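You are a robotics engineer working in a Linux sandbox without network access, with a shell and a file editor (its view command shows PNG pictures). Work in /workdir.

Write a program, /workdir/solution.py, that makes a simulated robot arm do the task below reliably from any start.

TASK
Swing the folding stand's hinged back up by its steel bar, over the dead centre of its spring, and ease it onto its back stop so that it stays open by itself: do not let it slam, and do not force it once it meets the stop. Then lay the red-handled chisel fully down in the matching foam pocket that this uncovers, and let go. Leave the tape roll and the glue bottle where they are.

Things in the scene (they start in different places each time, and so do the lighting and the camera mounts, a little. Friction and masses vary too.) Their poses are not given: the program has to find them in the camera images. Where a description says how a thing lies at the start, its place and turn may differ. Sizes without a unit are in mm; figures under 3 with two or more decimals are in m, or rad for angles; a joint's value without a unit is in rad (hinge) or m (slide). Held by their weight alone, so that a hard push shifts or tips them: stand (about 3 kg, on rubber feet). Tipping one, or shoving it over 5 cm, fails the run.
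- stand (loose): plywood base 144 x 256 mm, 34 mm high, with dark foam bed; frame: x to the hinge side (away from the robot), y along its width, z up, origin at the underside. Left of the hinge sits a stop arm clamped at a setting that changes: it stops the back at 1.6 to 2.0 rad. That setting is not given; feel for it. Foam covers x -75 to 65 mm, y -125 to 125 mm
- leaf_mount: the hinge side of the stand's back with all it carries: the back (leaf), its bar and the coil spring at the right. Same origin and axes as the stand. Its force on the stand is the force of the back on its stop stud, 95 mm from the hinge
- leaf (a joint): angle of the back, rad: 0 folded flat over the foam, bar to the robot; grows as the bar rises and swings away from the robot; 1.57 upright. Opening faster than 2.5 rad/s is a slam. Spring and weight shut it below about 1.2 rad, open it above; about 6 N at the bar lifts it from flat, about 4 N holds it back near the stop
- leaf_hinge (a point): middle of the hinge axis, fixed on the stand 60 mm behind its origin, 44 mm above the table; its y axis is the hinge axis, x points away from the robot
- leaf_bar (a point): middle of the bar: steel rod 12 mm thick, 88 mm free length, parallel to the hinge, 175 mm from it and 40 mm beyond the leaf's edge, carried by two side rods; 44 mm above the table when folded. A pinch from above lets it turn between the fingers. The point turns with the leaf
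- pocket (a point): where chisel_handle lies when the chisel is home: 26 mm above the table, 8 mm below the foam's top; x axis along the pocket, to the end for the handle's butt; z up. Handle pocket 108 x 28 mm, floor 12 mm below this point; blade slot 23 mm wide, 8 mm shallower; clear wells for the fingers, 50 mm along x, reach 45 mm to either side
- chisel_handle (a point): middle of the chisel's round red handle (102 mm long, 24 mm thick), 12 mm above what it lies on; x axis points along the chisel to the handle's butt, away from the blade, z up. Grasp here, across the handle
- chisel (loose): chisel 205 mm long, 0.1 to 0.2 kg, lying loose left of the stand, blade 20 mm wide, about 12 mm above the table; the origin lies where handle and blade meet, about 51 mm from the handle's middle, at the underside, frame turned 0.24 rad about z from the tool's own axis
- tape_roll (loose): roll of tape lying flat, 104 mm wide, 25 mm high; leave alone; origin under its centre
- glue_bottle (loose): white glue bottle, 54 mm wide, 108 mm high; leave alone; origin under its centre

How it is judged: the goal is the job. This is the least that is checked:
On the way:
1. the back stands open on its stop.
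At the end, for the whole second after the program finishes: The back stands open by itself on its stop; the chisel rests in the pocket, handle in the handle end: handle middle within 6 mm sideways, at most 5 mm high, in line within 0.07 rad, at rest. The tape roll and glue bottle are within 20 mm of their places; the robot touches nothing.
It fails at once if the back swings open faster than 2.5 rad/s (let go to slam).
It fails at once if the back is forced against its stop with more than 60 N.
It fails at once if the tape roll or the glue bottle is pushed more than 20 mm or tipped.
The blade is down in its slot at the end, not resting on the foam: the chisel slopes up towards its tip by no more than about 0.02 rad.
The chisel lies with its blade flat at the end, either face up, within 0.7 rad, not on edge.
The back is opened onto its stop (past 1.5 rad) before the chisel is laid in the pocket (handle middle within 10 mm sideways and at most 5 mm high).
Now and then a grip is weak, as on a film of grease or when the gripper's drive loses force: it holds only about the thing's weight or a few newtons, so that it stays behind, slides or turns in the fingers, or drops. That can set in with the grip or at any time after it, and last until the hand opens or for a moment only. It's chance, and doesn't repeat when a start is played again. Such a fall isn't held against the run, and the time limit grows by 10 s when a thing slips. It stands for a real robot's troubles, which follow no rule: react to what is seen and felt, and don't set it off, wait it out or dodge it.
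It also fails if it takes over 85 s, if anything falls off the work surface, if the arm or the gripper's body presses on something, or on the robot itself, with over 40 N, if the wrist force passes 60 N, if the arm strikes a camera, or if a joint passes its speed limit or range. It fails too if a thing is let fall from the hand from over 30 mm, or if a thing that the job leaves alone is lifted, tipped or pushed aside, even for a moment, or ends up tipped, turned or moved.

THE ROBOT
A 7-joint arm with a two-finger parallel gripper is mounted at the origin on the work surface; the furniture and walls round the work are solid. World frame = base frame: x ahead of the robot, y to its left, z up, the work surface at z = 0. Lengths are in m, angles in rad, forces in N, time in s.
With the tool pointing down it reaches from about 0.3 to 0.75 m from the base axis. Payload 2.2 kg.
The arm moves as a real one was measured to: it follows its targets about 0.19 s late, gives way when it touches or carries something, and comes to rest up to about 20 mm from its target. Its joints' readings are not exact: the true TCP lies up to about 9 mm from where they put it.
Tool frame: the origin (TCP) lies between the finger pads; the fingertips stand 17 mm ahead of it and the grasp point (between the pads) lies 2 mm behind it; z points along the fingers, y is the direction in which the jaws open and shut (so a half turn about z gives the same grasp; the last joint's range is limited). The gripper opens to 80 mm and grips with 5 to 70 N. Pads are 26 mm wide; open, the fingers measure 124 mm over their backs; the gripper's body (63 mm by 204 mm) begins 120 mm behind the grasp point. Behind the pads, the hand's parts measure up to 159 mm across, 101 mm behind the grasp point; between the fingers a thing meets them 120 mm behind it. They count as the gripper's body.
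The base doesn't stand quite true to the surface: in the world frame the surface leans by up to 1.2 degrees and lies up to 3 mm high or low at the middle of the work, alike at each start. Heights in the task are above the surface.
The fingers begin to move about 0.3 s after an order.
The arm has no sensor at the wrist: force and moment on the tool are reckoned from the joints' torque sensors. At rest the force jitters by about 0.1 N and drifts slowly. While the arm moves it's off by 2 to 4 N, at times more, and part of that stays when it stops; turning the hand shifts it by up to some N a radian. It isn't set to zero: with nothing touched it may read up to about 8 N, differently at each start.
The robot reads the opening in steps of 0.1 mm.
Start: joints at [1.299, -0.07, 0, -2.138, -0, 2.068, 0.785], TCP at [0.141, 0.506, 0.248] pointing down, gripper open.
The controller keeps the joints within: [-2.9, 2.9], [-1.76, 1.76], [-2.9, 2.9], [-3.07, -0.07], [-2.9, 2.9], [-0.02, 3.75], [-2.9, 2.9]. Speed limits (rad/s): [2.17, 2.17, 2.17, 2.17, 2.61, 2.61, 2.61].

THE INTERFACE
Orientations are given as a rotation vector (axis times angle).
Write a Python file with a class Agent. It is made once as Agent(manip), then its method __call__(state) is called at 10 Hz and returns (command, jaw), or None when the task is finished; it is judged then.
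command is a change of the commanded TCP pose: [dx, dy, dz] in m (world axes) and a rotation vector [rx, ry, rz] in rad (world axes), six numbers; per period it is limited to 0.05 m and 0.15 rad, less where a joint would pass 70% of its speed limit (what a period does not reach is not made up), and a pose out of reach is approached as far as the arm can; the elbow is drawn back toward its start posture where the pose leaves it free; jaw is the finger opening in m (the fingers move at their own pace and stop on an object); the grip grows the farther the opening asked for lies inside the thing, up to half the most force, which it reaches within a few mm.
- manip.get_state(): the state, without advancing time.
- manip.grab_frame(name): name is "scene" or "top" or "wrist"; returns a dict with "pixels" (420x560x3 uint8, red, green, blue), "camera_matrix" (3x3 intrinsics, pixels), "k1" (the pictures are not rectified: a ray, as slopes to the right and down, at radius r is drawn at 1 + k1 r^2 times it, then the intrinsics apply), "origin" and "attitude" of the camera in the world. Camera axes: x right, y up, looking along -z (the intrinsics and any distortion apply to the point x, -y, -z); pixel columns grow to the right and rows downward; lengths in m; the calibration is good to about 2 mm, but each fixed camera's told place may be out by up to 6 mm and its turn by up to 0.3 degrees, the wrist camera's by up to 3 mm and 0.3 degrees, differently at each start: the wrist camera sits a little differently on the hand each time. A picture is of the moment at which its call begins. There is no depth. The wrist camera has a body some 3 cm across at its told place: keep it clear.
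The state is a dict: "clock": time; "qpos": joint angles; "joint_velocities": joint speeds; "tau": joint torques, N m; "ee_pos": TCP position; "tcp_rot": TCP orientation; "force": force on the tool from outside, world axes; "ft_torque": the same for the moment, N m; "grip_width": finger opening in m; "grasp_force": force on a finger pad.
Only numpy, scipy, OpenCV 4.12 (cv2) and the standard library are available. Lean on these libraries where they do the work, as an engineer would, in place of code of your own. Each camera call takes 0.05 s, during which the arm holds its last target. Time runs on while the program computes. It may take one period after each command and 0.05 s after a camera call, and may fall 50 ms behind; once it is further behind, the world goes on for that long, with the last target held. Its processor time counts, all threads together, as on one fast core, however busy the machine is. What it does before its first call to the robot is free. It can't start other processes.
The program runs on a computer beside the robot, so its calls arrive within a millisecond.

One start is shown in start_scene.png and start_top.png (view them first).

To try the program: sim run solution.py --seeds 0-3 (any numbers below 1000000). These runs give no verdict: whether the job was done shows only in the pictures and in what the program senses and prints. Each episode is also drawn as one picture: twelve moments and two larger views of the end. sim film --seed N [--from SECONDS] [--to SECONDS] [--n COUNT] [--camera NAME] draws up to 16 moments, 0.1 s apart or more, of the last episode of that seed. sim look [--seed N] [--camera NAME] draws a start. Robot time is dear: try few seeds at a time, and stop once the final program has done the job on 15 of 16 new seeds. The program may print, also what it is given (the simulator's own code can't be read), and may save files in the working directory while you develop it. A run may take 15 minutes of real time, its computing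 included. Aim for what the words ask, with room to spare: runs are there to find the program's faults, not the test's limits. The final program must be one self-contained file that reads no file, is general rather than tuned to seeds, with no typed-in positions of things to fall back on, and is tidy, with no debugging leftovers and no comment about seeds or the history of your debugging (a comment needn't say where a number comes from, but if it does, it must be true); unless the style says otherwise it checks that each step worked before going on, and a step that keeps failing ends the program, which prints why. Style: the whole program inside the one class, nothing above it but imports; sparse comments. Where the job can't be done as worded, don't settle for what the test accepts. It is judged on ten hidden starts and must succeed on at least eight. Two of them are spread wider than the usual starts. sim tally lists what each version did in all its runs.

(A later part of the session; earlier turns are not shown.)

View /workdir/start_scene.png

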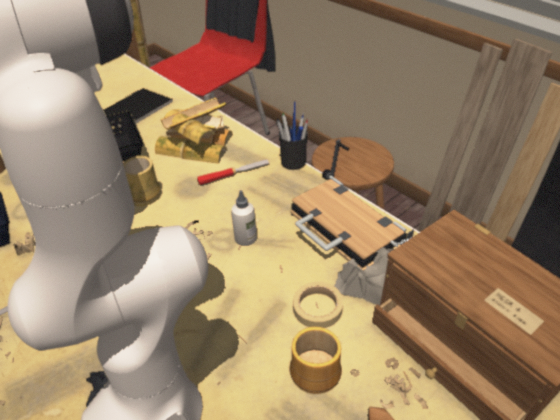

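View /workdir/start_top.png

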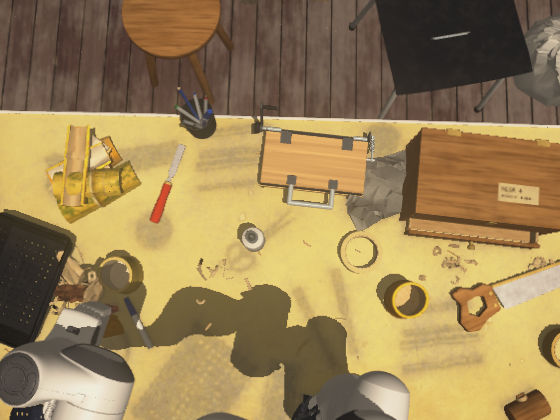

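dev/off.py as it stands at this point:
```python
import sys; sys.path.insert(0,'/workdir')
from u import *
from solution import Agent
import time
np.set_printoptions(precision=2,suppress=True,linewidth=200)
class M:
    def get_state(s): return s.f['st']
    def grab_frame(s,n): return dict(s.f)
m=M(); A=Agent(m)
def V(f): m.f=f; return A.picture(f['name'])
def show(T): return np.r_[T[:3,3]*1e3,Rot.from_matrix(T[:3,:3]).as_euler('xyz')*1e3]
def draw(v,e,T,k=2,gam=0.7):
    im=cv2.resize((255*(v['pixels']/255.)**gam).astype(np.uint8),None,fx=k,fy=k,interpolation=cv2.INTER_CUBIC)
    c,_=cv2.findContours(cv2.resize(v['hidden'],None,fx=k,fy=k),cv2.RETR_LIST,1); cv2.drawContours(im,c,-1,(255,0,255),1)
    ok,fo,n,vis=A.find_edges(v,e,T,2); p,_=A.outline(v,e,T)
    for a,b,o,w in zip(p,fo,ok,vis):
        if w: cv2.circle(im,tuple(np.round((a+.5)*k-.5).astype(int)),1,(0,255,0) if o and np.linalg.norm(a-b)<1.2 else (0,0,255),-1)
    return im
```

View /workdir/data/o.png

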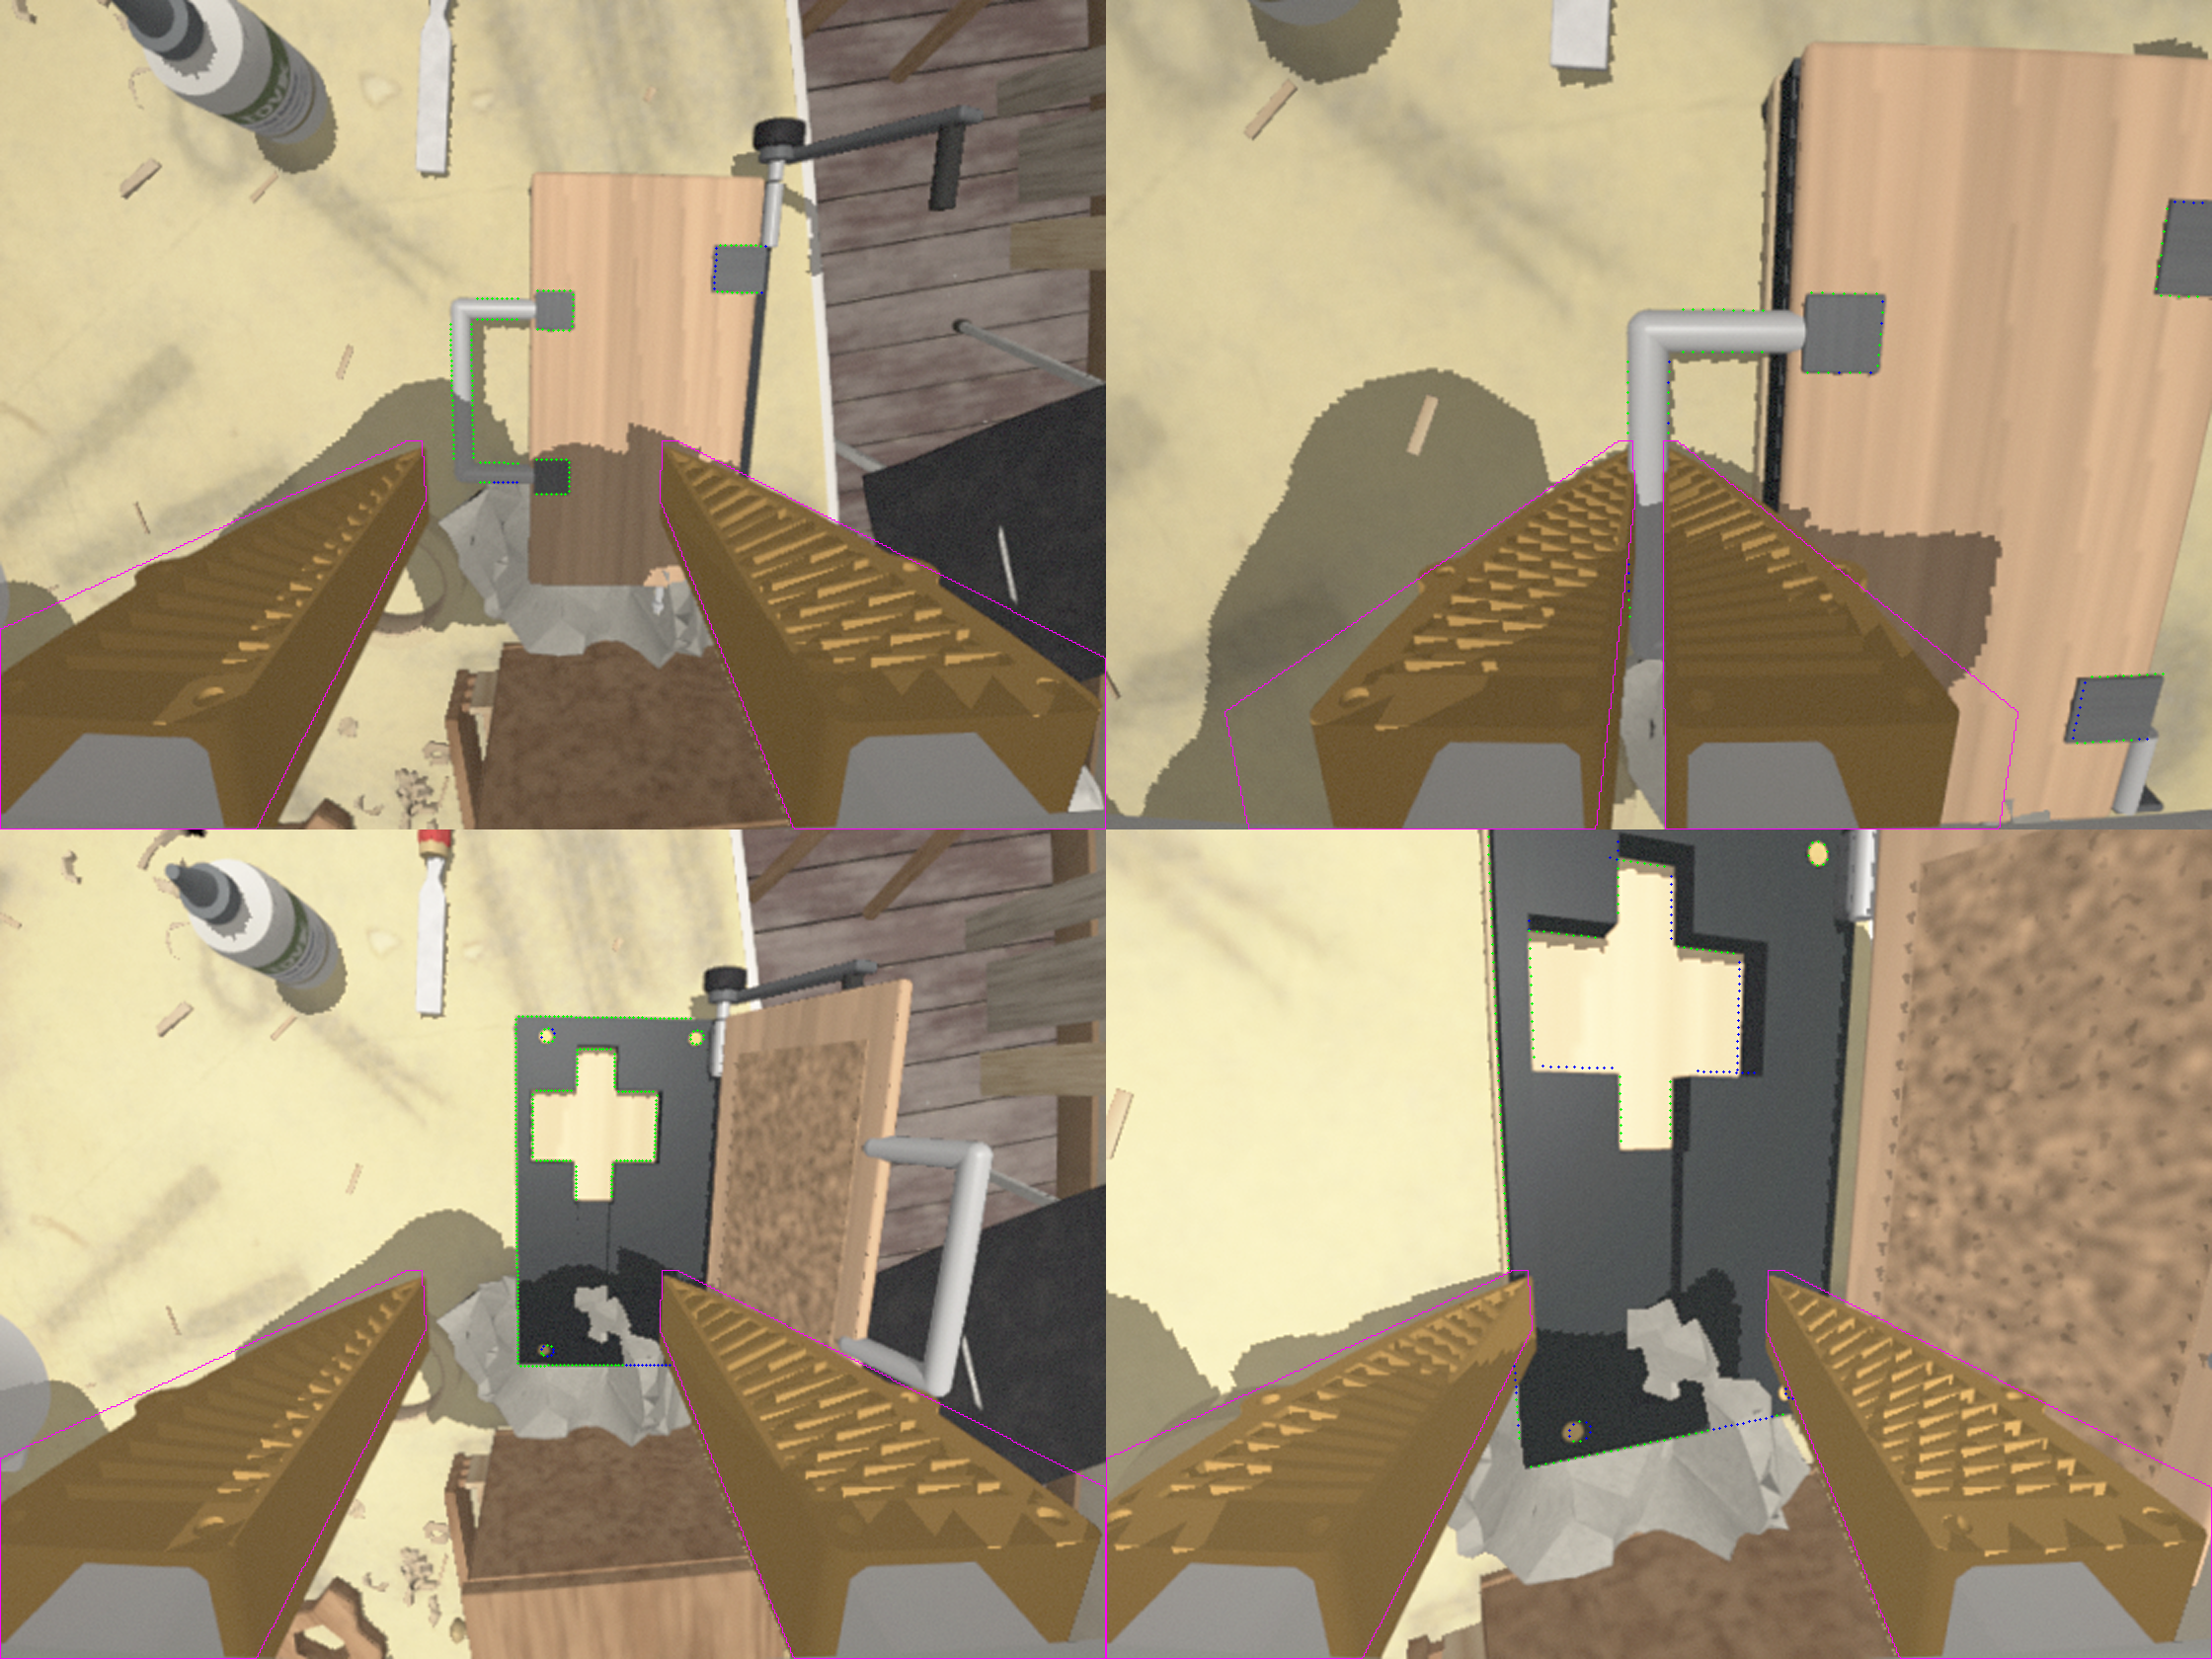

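```bash
cd /workdir/dev; cat > ba.py <<'E'
from off import *
from scipy.optimize import least_squares
def ba(model,p0,sig,views,poses,names,show_poses=True):
    p0=np.array(p0,float);n=len(p0);x=np.r_[p0,np.zeros(6*len(views))]
    P=lambda x,i:poses[i]@A.pose(x[n+6*i:n+6*i+3]*1e-3,x[n+6*i+3:n+6*i+6]*1e-2)
    for reach in(4,3,2):
        e=model(x[:n]);mt=[A.find_edges(v,e,P(x,i),reach) for i,v in enumerate(views)]
        def res(x):
            e=model(x[:n])
            return np.concatenate([((A.outline(v,e[m[0]],P(x,i))[0]-m[1][m[0]])*m[2][m[0]]).sum(1) for i,(v,m) in enumerate(zip(views,mt))]+[(x[:n]-p0)/sig*.3,x[n:]*.03])
        r=least_squares(res,x,loss='cauchy',f_scale=.5,max_nfev=25);x=r.x
    print(dict(zip(names.split(),np.round(x[:n],2).tolist())),'mad',np.median(abs(r.fun)))
    if show_poses:
      for i in range(len(views)): print(show(P(x,i)))
    return x[:n]
def seg(a,b,cue,n,r=0,w=0,mg=2):
    a=np.array(a,float);b=np.array(b,float);L=np.linalg.norm(b-a)
    return np.array([[*(a+s*(b-a)/L)/1e3,*(b-a)/L,r/1e3,w/1e3,cue] for s in np.linspace(mg,L-mg,n)])
def chain(c,cue,n,**k): return np.vstack([seg(a,b,cue,n,**k) for a,b in zip(c,c[1:])])
def closed(p):
    z,hx,hy,hh,bx0,bx1,bh,r=p;parts=[]
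    for s in(-1,1):
        for x0,x1,y,h in((hx,60,hy*s,hh),(bx0,bx1,50*s,bh)):
            pl=[(x1,y+h,z),(x0,y+h,z),(x0,y-h,z),(x1,y-h,z)]
            parts.append(chain(pl if x0>0 else pl[2:]+pl[:2],0,8))
        parts+=[seg((-107,50*s,44),(-80,50*s,44),0,9,r),seg((-80,50*s,44),(-107,50*s,44),0,9,r),seg((-115,-43*s,44),(-115,43*s,44),0,28,r)]
    return np.vstack(parts)
def opened(p):
    x0,x1,py,pr,px,pyy,L,W,wl,ww,dep,wall,pz=p
    parts=[chain([(45,125,34),(-75,125,34),(-75,-125,34),(45,-125,34)],1,40,w=wall)]
    for x in(x0,x1):
        for y in(-py,py): parts.append(chain([(x+pr*np.cos(a),y-pr*np.sin(a),pz) for a in np.linspace(0,2*np.pi,11)],1,1,mg=pr*.309))
    half=[(-L,W),(-wl,W),(-wl,ww),(wl,ww),(wl,W),(L,W)];rim=half+[(x,-y) for x,y in half[::-1]]
    parts.append(chain([(px-y,pyy+x,34) for x,y in rim],1,9,w=dep,mg=4))
    return np.vstack(parts)
if __name__=='__main__':
    _,f1=pickle.load(open('../data/p1.pkl','rb'));_,f2=pickle.load(open('../data/p2.pkl','rb'))
    F={(f['tag'],f['name']):f for f in f1+f2}
    S=A.pose((.58,.05,.001),(-.025,.018,-.179))
    vs=[V(F[k,'wrist']) for k in['look1','look2','look3','pre','grip']]
    ba(closed,[50.5,30,75,13,-72,-50,11,6],2,vs,[A.fit(A.closed_edges,S,np.array([.006]*3+[.02]*3),[v])[0] for v in vs],'z hx hy hh bx0 bx1 bh r')
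    vs=[V(F[k,'wrist']) for k in['pk1','pk2','pk3']]
    ba(opened,[-53,48,113,4.7,-20,52.5,54,14,25,45,20,20,34.5],2,vs,[A.fit(A.foam_model(),S,np.array([.006]*3+[.02]*3),[v])[0] for v in vs],'x0 x1 py pr px pyy L W wl ww dep wall pz')
E
python3 ba.py
cd ..; for s in $(seq 12 47); do sim look --seed $s --camera top; done | tail -1
cd dev; cat > t2.py <<'E'
from off import *
d=pickle.load(open('../data/p0.pkl','rb')); ims=[]
for s,i in enumerate(list(range(6,54))):
    f=dict(d['top'],st=d['st'],name='top',pixels=cv2.imread(f'../pics/look_{i}.png')[...,::-1].copy()); v=V(f)
    try: S=A.spot_stand(v)
    except Exception as e: print(s,e); continue
    b=A.spot_bottle(v);C=A.spot_chisel(v,.012)
    print(s,show(S)[[0,1,5]],None if b is None else A.into(S,b)[:2]*1e3,None if C is None else (show(C)[[0,1,5]],A.into(S,C[:3,3])[:2]*1e3, A.into(C,b)[:2]*1e3))
    im=f['pixels'].copy()
    for p in A.outline(v,A.closed_edges,S)[0][::3]: im[int(p[1]+.5),int(p[0]+.5)]=(0,255,0)
    if b is not None: cv2.circle(im,tuple(A.project(v,b+[0,0,.07]).astype(int)),14,(0,0,255))
    if C is not None: cv2.circle(im,tuple(A.project(v,A.onto(C,[-.154,0,0])).astype(int)),4,(255,0,255))
    ims.append(im[90:300,110:430])
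save('o',np.vstack([np.hstack(ims[i:i+6]) for i in range(0,len(ims)-5,6)]))
E
python3 t2.py
```

View /workdir/data/o.png

```text
{'z': 51.95, 'hx': 25.78, 'hy': 74.65, 'hh': 13.03, 'bx0': -72.0, 'bx1': -50.78, 'bh': 10.9, 'r': 5.98} mad 0.1602598211725838
[ 579.65   50.31    1.17   34.03   57.97 -181.63]
[ 579.89   51.59    2.94   -2.99   21.98 -178.21]
[ 579.65   52.07    2.63   -2.61   22.77 -178.31]
[ 579.55   51.9     2.81    2.2    24.42 -177.49]
[ 579.67   52.39    2.28   -1.2    19.08 -176.83]
{'x0': -55.08, 'x1': 45.19, 'py': 112.21, 'pr': 4.56, 'px': -20.24, 'pyy': 52.88, 'L': 53.84, 'W': 14.04, 'wl': 25.0, 'ww': 44.97, 'dep': 17.8, 'wall': 17.25, 'pz': 35.03} mad 0.09725213567167809
[ 582.4    45.55    3.48  -12.23  -12.85 -181.23]
[ 579.51   52.4     4.37   -0.49    4.01 -176.64]
[ 578.21   52.34    3.6     0.22    6.13 -175.55]
picture: /workdir/pics/look_53.png
0 [ 577.51   53.77 -197.71] [-229.27  174.59] (array([ 507.42,  360.34, 1305.87]), array([-128.94,  286.83]), array([-118.72,   92.56]))
1 [572.73 185.04 251.99] [-173.87  141.79] (array([  460.23,   403.18, -2731.65]), array([-54.56, 239.3 ]), array([133.16,  77.53]))
2 [ 607.07   97.35 -120.86] [-291.35  150.62] (array([  400.68,   250.01, -2106.43]), array([-223.29,  126.66]), array([  5.5 , -71.95]))
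3 [580.8  101.45  78.  ] [-152.04  156.87] (array([ 402.21,  379.4 , 2652.96]), array([-156.39,  291.02]), array([-75.68, 110.85]))
4 [ 572.53  139.46 -134.74] [-248.24  137.44] (array([548.78, 348.26, 175.94]), array([-51.59, 203.71]), array([-207.5 ,   -2.98]))
5 [586.58  85.32 -49.99] [-167.66  137.47] (array([ 547.6 ,  380.54, 1895.86]), array([-53.68, 292.9 ]), array([-102.87,  162.99]))
6 [569.18 121.18  10.21] [-186.8   135.74] (array([ 416.87,  384.12, 1780.21]), array([-149.62,  264.48]), array([-118.84,   61.93]))
7 [ 598.26  164.81 -157.24] [-202.21   98.74] (array([ 543.7 ,  490.77, -661.92]), array([-104.92,  313.39]), array([  18.63, -234.93]))
8 [577.77  65.19 -39.75] [-234.01  177.65] (array([ 603.72,  279.91, -906.46]), array([ 17.4 , 215.59]), array([-133.83, -216.19]))
9 [564.17 129.12 138.01] [-177.4   185.04] (array([ 565.31,  439.02, 1346.71]), array([ 43.76, 306.8 ]), array([-192.2 ,  163.69]))
10 [ 559.59  176.32 -104.9 ] [-202.79 -524.43] (array([464.02, 404.99, 586.35]), array([-118.99,  217.4 ]), array([-537.49, -518.13]))
11 [495.26 224.33   7.09] [-177.46  -28.07] (array([ 398.31,  403.13, 2872.81]), array([-95.68, 179.48]), array([ 22.16, 221.98]))
12 [581.62  68.09 174.12] [-149.23  240.4 ] (array([ 502.29,  456.2 , 2419.16]), array([-10.9 , 395.98]), array([-35.17, 205.2 ]))
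13 [639.26 101.67  35.13] [-260.4   114.55] (array([ 589.09,  337.12, 2499.44]), array([-41.87, 237.06]), array([ 93.51, 232.42]))
14 [530.8  118.86 220.94] [-150.55  136.45] (array([515.15, 439.49, 995.28]), array([ 55.  , 316.27]), array([-272.69,   15.19]))
15 [ 550.54   59.53 -169.83] [-329.15  437.13] (array([  412.94,   427.83, -1413.31]), array([-197.86,  339.75]), array([-134.42,  -93.01]))
16 [577.29 155.7   91.6 ] [-181.23  107.33] (array([566.81, 396.4 , 447.13]), array([ 11.58, 240.66]), array([-227.16,  -57.87]))
Traceback (most recent call last):
  File "/workdir/dev/t2.py", line 8, in <module>
    print(s,show(S)[[0,1,5]],None if b is None else A.into(S,b)[:2]*1e3,None if C is None else (show(C)[[0,1,5]],A.into(S,C[:3,3])[:2]*1e3, A.into(C,b)[:2]*1e3))
                                                                                                                                            ~~~~~~^^^^^
  File "/workdir/solution.py", line 418, in into
    return (points - pose[:3, 3]) @ pose[:3, :3]
            ~~~~~~~^~~~~~~~~~~~~
TypeError: unsupported operand type(s) for -: 'NoneType' and 'float'
```

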